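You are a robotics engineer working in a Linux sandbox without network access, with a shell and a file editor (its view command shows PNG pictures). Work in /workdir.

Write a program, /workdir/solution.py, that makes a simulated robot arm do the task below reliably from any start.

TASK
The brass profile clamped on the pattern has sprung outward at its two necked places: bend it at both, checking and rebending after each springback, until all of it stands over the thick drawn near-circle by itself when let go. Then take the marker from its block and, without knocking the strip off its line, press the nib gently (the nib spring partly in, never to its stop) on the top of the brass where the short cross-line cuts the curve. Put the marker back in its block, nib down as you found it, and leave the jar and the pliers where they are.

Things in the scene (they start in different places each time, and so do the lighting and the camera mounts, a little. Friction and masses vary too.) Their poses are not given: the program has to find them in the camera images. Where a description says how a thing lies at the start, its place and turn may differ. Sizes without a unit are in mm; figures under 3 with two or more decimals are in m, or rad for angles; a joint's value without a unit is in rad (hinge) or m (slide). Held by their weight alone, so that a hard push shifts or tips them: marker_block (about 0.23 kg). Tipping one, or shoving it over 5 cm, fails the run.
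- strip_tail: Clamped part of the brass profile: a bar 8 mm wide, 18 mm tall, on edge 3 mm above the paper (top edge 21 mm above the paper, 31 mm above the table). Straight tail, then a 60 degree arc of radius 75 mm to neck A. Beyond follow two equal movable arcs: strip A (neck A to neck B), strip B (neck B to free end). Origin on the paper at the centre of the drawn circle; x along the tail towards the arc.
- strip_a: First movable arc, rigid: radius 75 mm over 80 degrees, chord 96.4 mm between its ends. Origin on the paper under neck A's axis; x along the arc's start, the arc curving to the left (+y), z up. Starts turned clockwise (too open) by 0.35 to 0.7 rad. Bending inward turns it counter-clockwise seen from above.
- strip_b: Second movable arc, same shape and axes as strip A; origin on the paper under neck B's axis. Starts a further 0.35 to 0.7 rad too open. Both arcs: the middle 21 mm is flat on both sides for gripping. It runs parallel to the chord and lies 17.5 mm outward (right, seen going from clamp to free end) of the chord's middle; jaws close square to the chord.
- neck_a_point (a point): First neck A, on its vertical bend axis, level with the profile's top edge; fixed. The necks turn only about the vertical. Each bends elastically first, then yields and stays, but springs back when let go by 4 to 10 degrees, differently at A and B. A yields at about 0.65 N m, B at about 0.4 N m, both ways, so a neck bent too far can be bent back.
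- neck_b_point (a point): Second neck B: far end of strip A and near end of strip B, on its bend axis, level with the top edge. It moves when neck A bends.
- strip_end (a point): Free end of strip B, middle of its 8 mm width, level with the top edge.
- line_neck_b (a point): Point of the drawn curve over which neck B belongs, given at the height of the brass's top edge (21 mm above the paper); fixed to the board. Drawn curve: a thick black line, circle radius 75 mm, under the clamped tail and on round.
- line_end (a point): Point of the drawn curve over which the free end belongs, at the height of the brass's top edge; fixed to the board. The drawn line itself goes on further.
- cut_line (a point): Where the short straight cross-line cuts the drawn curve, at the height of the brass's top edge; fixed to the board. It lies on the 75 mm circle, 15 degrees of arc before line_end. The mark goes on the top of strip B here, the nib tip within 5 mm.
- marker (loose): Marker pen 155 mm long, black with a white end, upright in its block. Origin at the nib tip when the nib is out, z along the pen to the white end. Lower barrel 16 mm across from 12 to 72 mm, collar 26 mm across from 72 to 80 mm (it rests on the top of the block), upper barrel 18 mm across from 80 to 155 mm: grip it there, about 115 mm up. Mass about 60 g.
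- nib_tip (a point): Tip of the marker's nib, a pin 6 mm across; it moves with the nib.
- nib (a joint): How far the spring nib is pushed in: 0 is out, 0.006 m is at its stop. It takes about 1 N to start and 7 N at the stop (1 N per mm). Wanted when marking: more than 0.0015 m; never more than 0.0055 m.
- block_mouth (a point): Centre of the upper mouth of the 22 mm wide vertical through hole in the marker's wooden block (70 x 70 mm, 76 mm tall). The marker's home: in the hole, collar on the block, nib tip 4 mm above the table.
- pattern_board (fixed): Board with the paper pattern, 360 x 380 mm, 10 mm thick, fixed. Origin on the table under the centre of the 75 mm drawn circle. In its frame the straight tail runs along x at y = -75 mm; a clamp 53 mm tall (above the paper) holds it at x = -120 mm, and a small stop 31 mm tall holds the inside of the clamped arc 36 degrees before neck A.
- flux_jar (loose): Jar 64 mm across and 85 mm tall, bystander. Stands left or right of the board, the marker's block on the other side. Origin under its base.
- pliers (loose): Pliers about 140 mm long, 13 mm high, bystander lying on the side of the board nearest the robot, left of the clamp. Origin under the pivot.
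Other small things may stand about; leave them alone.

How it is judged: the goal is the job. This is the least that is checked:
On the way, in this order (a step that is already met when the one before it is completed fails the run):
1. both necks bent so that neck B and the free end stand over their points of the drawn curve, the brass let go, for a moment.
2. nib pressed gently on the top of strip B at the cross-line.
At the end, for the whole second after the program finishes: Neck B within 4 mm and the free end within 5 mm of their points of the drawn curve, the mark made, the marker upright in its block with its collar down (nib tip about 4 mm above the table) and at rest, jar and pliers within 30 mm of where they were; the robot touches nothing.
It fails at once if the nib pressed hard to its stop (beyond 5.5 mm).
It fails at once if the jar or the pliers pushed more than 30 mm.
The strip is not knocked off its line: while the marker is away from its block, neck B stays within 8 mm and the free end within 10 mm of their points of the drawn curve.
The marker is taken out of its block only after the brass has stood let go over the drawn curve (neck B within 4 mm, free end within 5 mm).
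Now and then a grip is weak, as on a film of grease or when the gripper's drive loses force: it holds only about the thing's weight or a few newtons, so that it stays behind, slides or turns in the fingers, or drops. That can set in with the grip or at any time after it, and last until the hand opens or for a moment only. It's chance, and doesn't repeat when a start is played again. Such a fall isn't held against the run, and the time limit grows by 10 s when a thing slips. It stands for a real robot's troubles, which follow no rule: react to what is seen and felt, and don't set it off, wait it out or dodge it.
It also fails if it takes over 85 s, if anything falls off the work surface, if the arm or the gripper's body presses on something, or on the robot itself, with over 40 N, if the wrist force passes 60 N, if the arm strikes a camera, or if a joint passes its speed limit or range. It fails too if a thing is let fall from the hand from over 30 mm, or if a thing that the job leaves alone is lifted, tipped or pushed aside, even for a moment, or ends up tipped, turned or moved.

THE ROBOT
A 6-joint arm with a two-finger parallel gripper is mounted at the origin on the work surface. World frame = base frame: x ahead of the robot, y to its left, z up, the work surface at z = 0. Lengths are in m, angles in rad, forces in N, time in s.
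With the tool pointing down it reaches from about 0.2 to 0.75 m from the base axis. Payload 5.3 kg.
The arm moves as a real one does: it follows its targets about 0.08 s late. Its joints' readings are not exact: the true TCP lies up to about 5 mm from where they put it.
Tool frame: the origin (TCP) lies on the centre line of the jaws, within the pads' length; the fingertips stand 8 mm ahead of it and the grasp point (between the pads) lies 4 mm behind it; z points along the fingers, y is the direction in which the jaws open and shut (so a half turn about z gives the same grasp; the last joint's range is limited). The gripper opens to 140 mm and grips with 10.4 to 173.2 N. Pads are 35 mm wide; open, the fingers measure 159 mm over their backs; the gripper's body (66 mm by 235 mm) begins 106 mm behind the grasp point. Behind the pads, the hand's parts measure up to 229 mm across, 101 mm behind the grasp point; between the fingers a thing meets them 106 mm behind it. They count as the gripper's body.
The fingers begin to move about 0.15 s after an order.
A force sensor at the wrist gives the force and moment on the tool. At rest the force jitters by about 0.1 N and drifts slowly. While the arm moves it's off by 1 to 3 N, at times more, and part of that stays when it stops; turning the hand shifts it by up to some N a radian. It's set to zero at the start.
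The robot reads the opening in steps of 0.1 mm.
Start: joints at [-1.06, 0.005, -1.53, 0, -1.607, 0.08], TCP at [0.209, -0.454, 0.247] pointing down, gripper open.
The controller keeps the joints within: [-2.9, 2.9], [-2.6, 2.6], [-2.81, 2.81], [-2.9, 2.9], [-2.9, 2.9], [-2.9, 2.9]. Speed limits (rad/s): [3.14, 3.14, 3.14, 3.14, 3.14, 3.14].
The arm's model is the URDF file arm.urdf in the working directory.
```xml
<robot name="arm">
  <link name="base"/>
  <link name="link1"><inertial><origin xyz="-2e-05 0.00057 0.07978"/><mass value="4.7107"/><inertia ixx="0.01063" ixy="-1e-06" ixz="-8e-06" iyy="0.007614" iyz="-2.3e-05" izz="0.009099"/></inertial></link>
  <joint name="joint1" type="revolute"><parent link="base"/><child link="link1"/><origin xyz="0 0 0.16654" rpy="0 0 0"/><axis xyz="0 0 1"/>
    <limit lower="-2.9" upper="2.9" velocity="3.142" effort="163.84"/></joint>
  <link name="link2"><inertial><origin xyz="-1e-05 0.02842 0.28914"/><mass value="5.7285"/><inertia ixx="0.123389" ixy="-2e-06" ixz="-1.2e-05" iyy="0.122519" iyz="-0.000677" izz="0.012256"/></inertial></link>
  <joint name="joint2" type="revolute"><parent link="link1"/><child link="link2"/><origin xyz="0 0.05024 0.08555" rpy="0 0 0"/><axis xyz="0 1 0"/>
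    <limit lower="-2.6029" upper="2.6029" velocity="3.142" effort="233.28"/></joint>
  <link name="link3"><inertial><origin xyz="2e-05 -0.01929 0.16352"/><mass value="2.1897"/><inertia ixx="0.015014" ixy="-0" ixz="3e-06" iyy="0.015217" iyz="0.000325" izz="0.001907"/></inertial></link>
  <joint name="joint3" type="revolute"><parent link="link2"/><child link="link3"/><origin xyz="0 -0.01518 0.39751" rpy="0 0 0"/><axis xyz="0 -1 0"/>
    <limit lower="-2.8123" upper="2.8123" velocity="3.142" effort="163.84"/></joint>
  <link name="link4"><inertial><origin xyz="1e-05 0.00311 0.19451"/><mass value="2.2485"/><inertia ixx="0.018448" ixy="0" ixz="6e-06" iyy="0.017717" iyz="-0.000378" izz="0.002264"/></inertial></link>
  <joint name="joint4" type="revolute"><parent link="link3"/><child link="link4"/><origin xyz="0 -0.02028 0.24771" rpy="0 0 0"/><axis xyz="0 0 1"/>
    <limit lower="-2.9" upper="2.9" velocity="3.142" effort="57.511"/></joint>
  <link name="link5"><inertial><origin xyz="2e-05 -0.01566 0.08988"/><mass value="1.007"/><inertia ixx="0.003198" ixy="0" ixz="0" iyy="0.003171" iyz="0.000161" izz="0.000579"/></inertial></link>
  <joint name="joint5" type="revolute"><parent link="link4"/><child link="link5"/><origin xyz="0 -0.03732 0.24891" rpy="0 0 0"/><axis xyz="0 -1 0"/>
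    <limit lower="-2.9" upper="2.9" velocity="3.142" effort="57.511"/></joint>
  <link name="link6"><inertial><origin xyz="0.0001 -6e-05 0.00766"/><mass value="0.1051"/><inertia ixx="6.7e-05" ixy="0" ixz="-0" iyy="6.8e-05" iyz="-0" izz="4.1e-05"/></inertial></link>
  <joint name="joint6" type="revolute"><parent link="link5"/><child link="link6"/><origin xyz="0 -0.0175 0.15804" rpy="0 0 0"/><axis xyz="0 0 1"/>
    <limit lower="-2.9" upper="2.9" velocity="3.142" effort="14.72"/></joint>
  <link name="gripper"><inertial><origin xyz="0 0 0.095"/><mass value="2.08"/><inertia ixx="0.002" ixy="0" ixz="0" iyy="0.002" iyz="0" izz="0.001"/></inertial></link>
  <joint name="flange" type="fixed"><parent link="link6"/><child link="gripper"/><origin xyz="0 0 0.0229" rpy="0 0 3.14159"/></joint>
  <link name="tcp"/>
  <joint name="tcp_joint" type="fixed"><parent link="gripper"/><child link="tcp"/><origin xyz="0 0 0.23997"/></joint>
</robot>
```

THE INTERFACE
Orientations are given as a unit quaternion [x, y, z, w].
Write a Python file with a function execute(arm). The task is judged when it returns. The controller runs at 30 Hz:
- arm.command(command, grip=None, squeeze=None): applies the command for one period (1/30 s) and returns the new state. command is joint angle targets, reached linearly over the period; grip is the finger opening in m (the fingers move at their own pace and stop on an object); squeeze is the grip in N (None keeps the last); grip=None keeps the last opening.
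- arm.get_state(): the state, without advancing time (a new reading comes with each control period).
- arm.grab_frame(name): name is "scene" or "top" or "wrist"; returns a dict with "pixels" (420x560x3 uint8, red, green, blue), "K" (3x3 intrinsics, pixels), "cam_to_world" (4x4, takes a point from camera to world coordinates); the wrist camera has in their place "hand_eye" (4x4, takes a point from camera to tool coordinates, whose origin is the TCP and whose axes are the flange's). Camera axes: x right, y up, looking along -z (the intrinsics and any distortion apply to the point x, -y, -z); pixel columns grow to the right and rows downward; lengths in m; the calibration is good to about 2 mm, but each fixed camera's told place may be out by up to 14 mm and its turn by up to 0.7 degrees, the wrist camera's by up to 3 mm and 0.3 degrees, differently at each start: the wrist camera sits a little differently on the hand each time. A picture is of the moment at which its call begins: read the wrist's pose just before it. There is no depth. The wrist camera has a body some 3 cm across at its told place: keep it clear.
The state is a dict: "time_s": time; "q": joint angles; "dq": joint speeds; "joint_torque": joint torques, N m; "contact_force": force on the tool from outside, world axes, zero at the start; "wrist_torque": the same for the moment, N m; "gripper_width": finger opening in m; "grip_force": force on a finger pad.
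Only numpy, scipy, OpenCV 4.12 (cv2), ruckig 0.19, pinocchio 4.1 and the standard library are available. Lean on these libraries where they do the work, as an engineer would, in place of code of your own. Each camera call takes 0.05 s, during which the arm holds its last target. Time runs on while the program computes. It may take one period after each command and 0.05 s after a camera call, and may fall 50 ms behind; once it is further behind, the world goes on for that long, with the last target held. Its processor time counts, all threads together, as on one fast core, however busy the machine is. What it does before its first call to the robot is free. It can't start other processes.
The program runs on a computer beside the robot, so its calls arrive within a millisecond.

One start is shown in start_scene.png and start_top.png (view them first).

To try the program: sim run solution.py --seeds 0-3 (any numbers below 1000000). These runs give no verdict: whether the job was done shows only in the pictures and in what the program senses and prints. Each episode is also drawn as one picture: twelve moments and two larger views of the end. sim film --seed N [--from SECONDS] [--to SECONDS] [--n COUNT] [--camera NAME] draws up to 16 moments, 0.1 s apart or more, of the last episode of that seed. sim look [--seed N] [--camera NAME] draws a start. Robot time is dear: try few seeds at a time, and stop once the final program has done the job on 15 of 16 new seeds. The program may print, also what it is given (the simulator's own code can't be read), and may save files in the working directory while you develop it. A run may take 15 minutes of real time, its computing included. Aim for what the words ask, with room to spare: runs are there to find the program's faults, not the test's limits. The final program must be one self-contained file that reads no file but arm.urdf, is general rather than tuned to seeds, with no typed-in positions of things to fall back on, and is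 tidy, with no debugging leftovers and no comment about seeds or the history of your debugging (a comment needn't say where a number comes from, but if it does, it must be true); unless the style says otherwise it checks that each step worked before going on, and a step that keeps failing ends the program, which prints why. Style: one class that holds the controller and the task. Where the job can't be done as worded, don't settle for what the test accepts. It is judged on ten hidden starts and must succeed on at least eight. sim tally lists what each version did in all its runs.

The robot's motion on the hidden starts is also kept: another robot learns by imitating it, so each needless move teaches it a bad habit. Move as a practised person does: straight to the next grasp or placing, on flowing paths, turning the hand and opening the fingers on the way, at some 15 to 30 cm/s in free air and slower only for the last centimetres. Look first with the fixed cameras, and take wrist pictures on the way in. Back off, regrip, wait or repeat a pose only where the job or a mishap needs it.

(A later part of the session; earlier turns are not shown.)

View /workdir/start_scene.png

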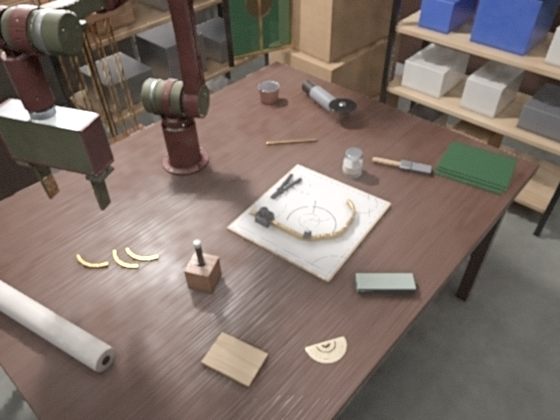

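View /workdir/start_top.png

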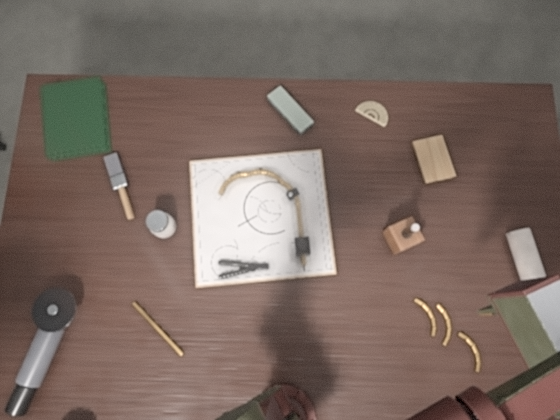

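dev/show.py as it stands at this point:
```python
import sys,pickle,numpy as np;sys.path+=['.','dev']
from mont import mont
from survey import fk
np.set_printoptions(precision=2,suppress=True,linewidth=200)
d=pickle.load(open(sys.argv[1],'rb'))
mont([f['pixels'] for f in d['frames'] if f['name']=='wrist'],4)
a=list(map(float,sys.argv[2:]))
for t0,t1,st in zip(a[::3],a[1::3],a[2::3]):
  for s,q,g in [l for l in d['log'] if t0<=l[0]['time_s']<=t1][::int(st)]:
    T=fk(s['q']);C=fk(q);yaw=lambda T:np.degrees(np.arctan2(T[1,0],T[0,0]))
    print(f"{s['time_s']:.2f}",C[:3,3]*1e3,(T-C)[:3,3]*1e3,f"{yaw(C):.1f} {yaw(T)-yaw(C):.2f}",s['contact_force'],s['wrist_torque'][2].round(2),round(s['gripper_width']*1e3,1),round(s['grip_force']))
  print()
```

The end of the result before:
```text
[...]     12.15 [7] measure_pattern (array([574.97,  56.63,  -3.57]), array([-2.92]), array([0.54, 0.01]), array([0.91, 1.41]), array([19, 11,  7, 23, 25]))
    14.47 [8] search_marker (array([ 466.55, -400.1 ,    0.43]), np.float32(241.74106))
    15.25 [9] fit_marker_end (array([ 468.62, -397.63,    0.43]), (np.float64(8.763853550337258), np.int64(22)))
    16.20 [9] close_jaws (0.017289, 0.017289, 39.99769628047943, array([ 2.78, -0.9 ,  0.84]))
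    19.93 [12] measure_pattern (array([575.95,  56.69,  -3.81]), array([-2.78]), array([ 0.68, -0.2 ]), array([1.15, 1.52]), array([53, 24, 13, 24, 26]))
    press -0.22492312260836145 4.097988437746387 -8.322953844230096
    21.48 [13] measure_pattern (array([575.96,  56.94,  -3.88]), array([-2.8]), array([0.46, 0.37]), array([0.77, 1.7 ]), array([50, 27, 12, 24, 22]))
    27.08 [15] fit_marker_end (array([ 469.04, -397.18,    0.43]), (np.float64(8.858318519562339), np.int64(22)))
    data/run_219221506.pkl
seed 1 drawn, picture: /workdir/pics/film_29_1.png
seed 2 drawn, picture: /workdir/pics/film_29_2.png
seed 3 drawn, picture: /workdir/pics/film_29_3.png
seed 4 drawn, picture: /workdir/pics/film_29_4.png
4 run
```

```bash
cd /workdir; python3 -c "
import pickle,numpy as np
d=pickle.load(open('data/run_219225759.pkl','rb'))
print([(round(l[0]['time_s'],2)) for l in d['log'] if np.linalg.norm(l[0]['contact_force'])>18])"; python3 dev/show.py data/run_219232139.pkl 8.1 11.3 2;  python3 dev/show.py data/run_219225759.pkl 13.4 15.6 2 21 24 2
```

View /tmp/a.png

```text
[8.67, 8.7, 8.73, 8.77, 8.8, 22.63, 22.67, 22.7, 22.73, 22.77, 22.8, 22.83, 22.87, 22.9, 22.93, 22.97, 23.0]
8.12 [573.81  86.94  22.57] [-4.24 -3.28 -3.45] -2.4 2.23 [0.07 1.36 0.77] -0.0 49.7 0
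8.19 [575.82  88.49  22.57] [-3.45 -2.98 -3.37] -4.1 2.05 [0.4  0.93 0.22] 0.0 49.9 0
8.26 [577.43  89.68  22.57] [-2.51 -2.53 -3.34] -5.4 1.73 [ 0.13  1.44 -0.41] -0.01 49.9 0
8.32 [578.5   90.45  22.57] [-1.53 -2.   -3.33] -6.3 1.30 [ 0.18  1.33 -0.08] -0.0 49.9 0
8.39 [579.05  90.83  22.57] [-1.46 -1.73 -3.09] -6.7 0.82 [ 0.2   1.19 -0.5 ] -0.0 49.9 0
8.46 [579.23  90.96  22.57] [-1.14 -1.51 -2.44] -6.9 0.45 [ 0.58  1.   -0.22] -0.01 49.9 0
8.53 [579.25  90.98  22.57] [-0.59 -1.33 -1.7 ] -6.9 0.25 [ 0.37  0.93 -0.12] -0.0 49.9 0
8.64 [579.19  90.97  22.57] [ 0.05 -1.19 -0.75] -6.9 0.15 [ 0.28  0.2  -0.1 ] -0.01 49.9 0
8.71 [578.78  90.9   22.56] [ 0.41 -0.62 -0.55] -7.0 0.15 [ 0.22  0.95 -0.19] -0.0 49.9 0
8.78 [578.06  90.8   22.54] [ 0.89 -0.19 -0.58] -7.1 0.17 [-0.04  0.92  0.02] -0.0 49.9 0
8.84 [577.41  90.7   22.52] [ 1.51  0.01 -0.58] -7.2 0.15 [-0.04  0.81  0.09] 0.01 49.9 0
8.91 [577.14  90.66  22.52] [ 1.76  0.11 -0.59] -7.3 0.08 [-0.02  0.99 -0.1 ] -0.0 49.9 0
8.97 [577.12  90.65  22.52] [ 1.76  0.17 -0.59] -7.3 0.03 [ 0.13  0.81 -0.19] 0.0 48.8 0
9.04 [577.12  90.65  22.52] [ 1.75  0.22 -0.6 ] -7.3 0.01 [ 0.15  0.78 -0.26] -0.0 35.8 0
9.11 [577.12  90.65  22.52] [ 1.74  0.25 -0.6 ] -7.3 0.01 [-0.01  0.99 -0.18] -0.01 17.5 0
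9.18 [577.12  90.65  22.52] [ 1.45  0.06 -0.84] -7.3 -0.05 [ 1.31 -6.08 -0.96] -0.42 8.8 86
9.24 [577.11  90.65  22.52] [ 1.07 -0.08 -1.14] -7.3 -0.06 [ 1.26 -7.14  0.56] -0.29 8.8 86
9.31 [577.02  90.58  22.52] [ 1.1   0.01 -1.18] -7.2 -0.15 [ 1.2  -6.09  0.92] -0.32 8.8 86
9.38 [576.68  90.29  22.52] [ 1.27  0.25 -1.31] -6.8 -0.48 [ 1.42 -5.94  1.52] -0.29 8.8 86
9.44 [575.93  89.65  22.52] [ 1.53  0.73 -1.36] -6.1 -0.89 [ 2.39 -8.05  1.66] -0.38 8.8 86
9.51 [574.7   88.58  22.52] [ 1.76  1.44 -1.33] -4.9 -1.34 [  3.15 -14.41   0.74] -0.63 8.8 86
9.57 [573.06  87.08  22.52] [ 1.8   2.07 -1.35] -3.2 -1.80 [  4.98 -18.35   0.5 ] -0.82 8.8 86
9.64 [571.16  85.28  22.52] [ 1.71  2.39 -1.28] -1.3 -2.13 [  6.07 -18.52   0.79] -0.82 8.8 86
9.71 [569.2   83.31  22.52] [ 1.43  2.57 -1.15] 0.8 -2.31 [  7.03 -17.94   0.57] -0.87 8.8 86
9.78 [567.32  81.31  22.52] [ 0.99  2.59 -1.  ] 2.9 -2.33 [  6.96 -17.27   0.16] -0.88 8.8 86
9.84 [565.66  79.46  22.52] [ 0.44  2.45 -0.84] 4.8 -2.19 [  7.93 -16.43  -0.08] -0.9 8.8 86
9.91 [564.35  77.92  22.52] [-0.23  2.13 -0.72] 6.3 -1.89 [  7.85 -16.56  -0.2 ] -0.95 8.8 86
9.97 [563.46  76.83  22.52] [-0.97  1.66 -0.68] 7.4 -1.45 [  7.78 -16.31   0.37] -0.96 8.8 86
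10.04 [562.96  76.21  22.52] [-1.46  1.2  -0.68] 8.1 -0.99 [  7.03 -15.2    0.31] -1.0 8.8 86
10.11 [562.75  75.95  22.52] [-1.52  0.9  -0.68] 8.3 -0.61 [  7.3  -15.52  -0.31] -1.04 8.8 86
10.18 [562.71  75.9   22.52] [-1.73  0.67 -0.69] 8.4 -0.37 [  7.2  -15.32  -0.19] -1.05 8.8 86
10.24 [562.71  75.9   22.52] [-1.79  0.59 -0.7 ] 8.4 -0.28 [  7.25 -15.58  -0.05] -1.07 8.9 86
10.31 [562.71  75.9   22.52] [-1.8   0.58 -0.7 ] 8.4 -0.26 [  7.32 -15.56  -0.16] -1.07 8.9 87
10.43 [562.71  75.89  22.52] [-1.79  0.58 -0.7 ] 8.4 -0.26 [  7.25 -15.6   -0.2 ] -1.08 8.9 87
10.49 [562.69  75.81  22.52] [-1.77  0.66 -0.7 ] 8.5 -0.33 [  7.21 -15.88  -0.29] -1.08 8.9 87
10.56 [562.63  75.5   22.52] [-1.7   0.94 -0.7 ] 8.8 -0.56 [  7.51 -16.07  -0.29] -1.14 8.9 87
10.62 [562.51  74.89  22.52] [-1.54  1.2  -0.71] 9.5 -0.88 [  7.3  -15.3    0.25] -1.12 8.9 87
10.69 [562.36  74.1   22.52] [-1.73  1.37 -0.79] 10.4 -1.11 [  7.17 -14.69   0.4 ] -1.14 8.9 87
10.76 [562.23  73.29  22.52] [-1.82  1.42 -0.77] 11.3 -1.17 [  6.72 -14.83  -0.02] -1.13 8.9 87
10.82 [562.12  72.62  22.52] [-1.91  1.32 -0.75] 12.1 -1.05 [  6.4  -15.18   0.31] -1.13 8.9 87
10.89 [562.07  72.22  22.52] [-1.99  1.08 -0.73] 12.5 -0.77 [  6.29 -14.89   0.64] -1.12 8.9 87
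10.96 [562.05  72.1   22.52] [-2.05  0.81 -0.72] 12.7 -0.48 [  6.61 -14.92   0.18] -1.11 8.9 87
11.03 [562.05  72.09  22.52] [-2.08  0.67 -0.71] 12.7 -0.31 [  6.55 -14.78   0.34] -1.13 8.9 87
11.09 [562.05  72.09  22.52] [-2.08  0.64 -0.71] 12.7 -0.27 [  6.57 -14.82   0.17] -1.11 8.9 87
11.16 [562.05  72.09  22.52] [-2.08  0.64 -0.71] 12.7 -0.26 [  6.58 -14.89   0.22] -1.13 8.9 87
11.28 [562.07  72.12  22.52] [-2.1   0.61 -0.71] 12.7 -0.23 [  6.58 -14.87   0.3 ] -1.11 8.9 87

13.40 [405.51 393.32 189.92] [-0.1   0.22 12.32] 28.5 -0.01 [-1.61  0.29  2.62] 0.0 49.9 0
13.47 [405.51 393.32 179.55] [ 0.52  0.98 14.15] 28.5 -0.01 [-0.52 -0.03  1.37] 0.0 49.9 0
13.58 [405.51 393.32 167.98] [-0.11  0.29  8.71] 28.5 -0.01 [-2.32 -0.88 -1.64] 0.01 49.9 0
13.65 [405.38 393.14 156.01] [ 0.27  0.72 12.85] 28.5 -0.01 [-0.68 -0.01  1.6 ] -0.0 49.9 0
13.72 [405.06 392.71 144.34] [ 0.45  1.01 13.1 ] 28.5 -0.01 [-2.11 -0.43 -0.14] 0.0 49.9 0
13.78 [404.75 392.3  133.76] [ 0.22  0.83 11.83] 28.5 -0.01 [-1.67 -1.04  0.45] -0.0 49.9 0
13.85 [404.65 392.16 125.06] [-0.14  0.45  9.78] 28.5 -0.01 [-1.8  -1.25 -1.44] 0.01 49.9 0
13.92 [404.65 392.16 118.73] [-0.33  0.24  7.17] 28.5 -0.01 [-1.35 -0.07 -1.5 ] 0.01 49.9 0
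13.98 [404.65 392.16 114.79] [-0.38  0.18  4.48] 28.5 -0.01 [-2.09  0.07 -1.33] -0.0 49.9 0
14.05 [404.65 392.16 112.92] [-0.4   0.16  2.19] 28.5 -0.01 [-2.32  0.21 -0.92] 0.0 49.9 0
14.12 [404.65 392.16 112.37] [-0.35  0.21  0.76] 28.5 -0.01 [-1.81  0.06 -0.93] 0.0 49.9 0
14.18 [404.65 392.16 112.34] [-0.27  0.3   0.22] 28.5 -0.01 [-1.69 -0.05 -0.45] 0.0 49.9 0
14.25 [404.65 392.16 112.34] [-0.19  0.39  0.18] 28.5 -0.01 [-1.48  0.03 -0.2 ] -0.01 48.8 0
14.32 [404.65 392.16 112.34] [-0.17  0.41  0.17] 28.5 -0.01 [-1.5  -0.16 -0.1 ] -0.01 35.8 0
14.38 [404.65 392.16 112.34] [-0.17  0.36  0.14] 28.5 -0.02 [-0.95 -1.19  0.07] -0.01 17.6 14
14.45 [404.65 392.16 112.34] [-0.24  0.33  0.06] 28.5 -0.02 [-1.65 -0.04 -0.24] 0.0 17.3 40
14.57 [404.65 392.16 112.47] [-0.24  0.33 -0.08] 28.5 -0.01 [-1.35 -0.09 -0.23] -0.02 17.3 40
14.63 [404.65 392.16 113.4 ] [-0.24  0.33 -1.01] 28.5 -0.02 [-1.42 -0.1  -0.05] 0.0 17.3 40
14.70 [404.65 392.16 115.94] [-0.24  0.33 -3.55] 28.5 -0.01 [-1.45 -0.1  -0.04] 0.02 17.3 40
14.77 [404.65 392.16 120.74] [-0.31  0.27 -8.29] 28.5 -0.02 [-1.21  0.54 -2.58] 0.0 17.3 40
14.83 [404.65 392.16 127.94] [ -1.28  -0.81 -12.98] 28.5 -0.01 [-2.26 -1.01 -2.42] 0.0 17.3 40
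14.90 [404.65 392.16 137.4 ] [ -1.8   -1.4  -16.41] 28.5 -0.02 [-2.14 -0.84 -3.46] 0.02 17.3 40
14.97 [404.65 392.16 148.47] [ -1.59  -1.17 -17.43] 28.5 -0.01 [-2.    0.34 -2.34] -0.01 17.3 40
15.03 [404.65 392.16 160.34] [ -1.04  -0.55 -17.12] 28.5 -0.01 [-1.79 -0.5  -1.74] 0.0 17.3 40
15.10 [404.65 392.16 172.24] [ -0.68  -0.15 -16.64] 28.5 -0.01 [-1.29 -0.14  0.31] -0.0 17.3 40
15.17 [404.65 392.16 183.4 ] [ -0.5    0.06 -15.7 ] 28.5 -0.01 [-1.01  0.36  0.84] 0.01 17.3 40
15.23 [404.65 392.13 193.03] [ -0.36   0.24 -14.05] 28.5 -0.01 [-2.54 -0.66 -0.39] -0.0 17.3 40
15.30 [404.73 391.46 200.43] [ -0.41   0.94 -11.59] 28.5 -0.01 [-1.54 -0.76 -0.22] 0.01 17.3 40
15.37 [405.01 388.93 205.43] [-1.    3.11 -8.45] 28.5 -0.01 [-0.41  0.65  0.43] 0.0 17.3 40
15.43 [405.63 383.34 208.13] [-2.    6.84 -5.34] 28.5 0.09 [-1.94  1.76  0.41] -0.01 17.3 40
15.50 [406.67 374.07 209.17] [-1.6  11.79 -1.32] 28.5 0.17 [-0.82  2.54  0.9 ] 0.01 17.3 40
15.57 [408.12 361.11 209.34] [-0.8  16.54  1.95] 28.5 0.19 [-1.06  2.42  0.61] 0.01 17.3 40

21.02 [405.68 382.93 209.34] [  2.79 -11.4    2.26] 28.5 -0.04 [-2.13  2.12 -1.79] 0.0 17.3 40
21.08 [405.03 388.72 209.34] [ 2.14 -7.5   2.04] 28.5 -0.06 [-2.28  1.63 -0.64] 0.01 17.3 40
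21.15 [404.74 391.38 209.34] [ 1.43 -4.03  1.61] 28.5 -0.05 [-1.65  1.51 -0.66] 0.0 17.3 40
21.27 [404.65 392.12 209.33] [ 0.55 -0.91  0.85] 28.5 -0.03 [-1.44  0.36 -1.23] -0.0 17.3 40
21.33 [404.65 392.16 209.11] [ 0.32 -0.55  0.78] 28.5 -0.03 [-1.51 -0.13 -0.99] 0.02 17.3 40
21.40 [404.65 392.16 208.3 ] [ 0.16 -0.41  1.28] 28.5 -0.03 [-1.41 -0.33 -0.54] -0.0 17.3 40
21.47 [404.65 392.16 206.49] [ 0.06 -0.33  2.86] 28.5 -0.02 [-1.33 -0.1  -0.8 ] 0.01 17.3 40
21.53 [404.65 392.16 203.49] [-0.03 -0.27  5.61] 28.5 -0.02 [-0.79  0.55  0.24] -0.01 17.3 40
21.60 [404.65 392.16 199.3 ] [-0.07 -0.17  7.69] 28.5 -0.01 [-1.97 -0.23  0.88] -0.01 17.3 40
21.67 [404.65 392.16 194.11] [0.2  0.26 8.23] 28.5 -0.01 [-1.51  0.1   0.26] 0.0 17.3 40
21.73 [404.65 392.16 188.33] [0.16 0.31 7.99] 28.5 -0.00 [-1.16  0.15  0.2 ] 0.0 17.3 40
21.80 [404.65 392.16 182.34] [0.01 0.21 7.4 ] 28.5 -0.00 [-1.35 -0.76 -0.91] 0.0 17.3 40
21.87 [404.65 392.16 176.34] [-0.12  0.1   6.78] 28.5 0.00 [-0.89 -0.47 -0.81] 0.01 17.3 40
21.93 [404.65 392.16 170.34] [-0.2   0.04  6.35] 28.5 0.00 [-1.79 -0.08 -0.35] -0.0 17.3 40
22.00 [404.65 392.16 164.34] [-0.23  0.02  6.09] 28.5 0.00 [-1.22  0.23 -1.57] -0.01 17.3 40
22.07 [404.65 392.16 158.34] [-0.23  0.01  5.95] 28.5 0.00 [-1.1   0.27 -1.42] -0.01 17.3 40
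22.13 [404.65 392.16 152.34] [-0.22  0.03  5.87] 28.5 -0.00 [-1.31 -0.72 -0.98] -0.0 17.3 40
22.20 [404.65 392.16 146.34] [-0.21  0.05  5.83] 28.5 -0.00 [-1.44  0.07 -1.06] 0.01 17.3 40
22.27 [404.65 392.16 140.34] [-0.19  0.06  5.81] 28.5 -0.00 [-2.    0.17 -0.56] 0.01 17.3 40
22.33 [404.65 392.16 134.34] [-0.18  0.08  5.8 ] 28.5 -0.00 [-2.57  0.53 -0.56] 0.02 17.3 40
22.40 [404.65 392.16 128.53] [-0.17  0.08  5.63] 28.5 -0.00 [-2.12  0.21 -1.09] 0.01 17.3 40
22.47 [404.65 392.16 123.28] [-0.18  0.07  5.08] 28.5 -0.00 [-1.93 -0.11 -0.39] -0.0 17.3 40
22.53 [404.65 392.16 118.99] [-0.21  0.04  4.13] 28.5 -0.00 [-0.92 -0.5  -0.95] -0.01 17.3 40
22.60 [404.65 392.16 115.89] [-0.24  0.    2.94] 28.5 -0.00 [-1.3  -0.35 -0.91] -0.01 17.3 40
22.67 [404.65 392.16 113.99] [0.08 0.24 4.23] 28.5 -0.00 [-7.27 -6.79 38.73] 0.01 17.3 40
22.73 [404.65 392.16 113.1 ] [0.29 0.41 5.  ] 28.5 -0.00 [-8.77 -9.38 48.25] 0.01 17.3 40
22.80 [404.65 392.16 112.85] [0.44 0.54 5.21] 28.5 -0.00 [ -9.07 -10.99  51.07] -0.02 17.3 40
22.87 [404.65 392.16 112.84] [0.47 0.58 5.21] 28.5 -0.00 [ -9.7  -11.27  51.3 ] -0.01 17.3 40
22.93 [404.65 392.16 112.84] [0.48 0.58 5.21] 28.5 -0.00 [ -9.6  -11.44  51.36] 0.01 17.3 40
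23.00 [404.65 392.16 112.84] [0.48 0.58 5.21] 28.5 -0.00 [ -9.77 -11.46  51.42] -0.0 17.3 40
23.07 [404.65 392.16 112.84] [0.97 1.3  2.84] 28.5 -0.00 [ 0.38  0.42 -1.18] 0.01 23.7 0
23.13 [404.65 392.16 112.97] [0.36 0.68 0.69] 28.5 -0.00 [-1.8  -0.06 -0.78] 0.0 40.0 0
23.20 [404.65 392.16 113.9 ] [ 0.1   0.37 -0.79] 28.5 -0.00 [-1.52 -0.18 -0.78] 0.01 47.6 0
23.27 [404.65 392.16 116.44] [ 0.1   0.38 -3.31] 28.5 -0.00 [-1.43 -0.11 -0.36] -0.01 49.4 0
23.33 [404.65 392.16 121.24] [ 0.01  0.28 -8.06] 28.5 -0.00 [-0.39  0.41 -1.58] -0.0 49.8 0
23.40 [404.65 392.16 128.3 ] [ -1.13  -0.98 -12.7 ] 28.5 -0.00 [-1.34 -0.89 -1.79] -0.01 49.9 0
23.47 [404.65 392.16 136.97] [ -1.64  -1.56 -15.73] 28.5 -0.00 [-1.65  0.07 -2.77] -0.01 49.9 0
23.53 [404.65 392.16 146.43] [ -1.46  -1.36 -16.16] 28.5 -0.00 [-1.   -0.23 -1.24] -0.01 49.9 0
23.60 [404.65 392.16 155.9 ] [ -0.94  -0.79 -14.73] 28.5 -0.00 [-0.83 -0.24 -0.49] -0.02 49.9 0
23.67 [404.65 392.16 164.56] [ -0.47  -0.26 -12.33] 28.5 -0.00 [-1.14 -0.48  0.1 ] -0.0 49.9 0
23.73 [404.65 392.16 171.62] [-0.15  0.1  -9.38] 28.5 -0.00 [-1.12 -0.15  0.86] -0.01 49.9 0
23.80 [404.65 392.16 176.41] [ 0.03  0.31 -6.13] 28.5 -0.00 [-1.21  0.53  0.61] 0.01 49.9 0
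23.87 [404.65 392.16 178.94] [ 0.11  0.39 -3.18] 28.5 -0.00 [-1.07  0.49  1.23] -0.01 49.9 0
23.93 [404.65 392.16 179.87] [ 0.08  0.35 -1.19] 28.5 -0.00 [-1.14  0.01  0.93] 0.01 49.9 0
24.00 [404.65 392.16 180.  ] [-0.03  0.24 -0.28] 28.5 -0.00 [-1.28 -0.03  0.2 ] -0.01 49.9 0
```

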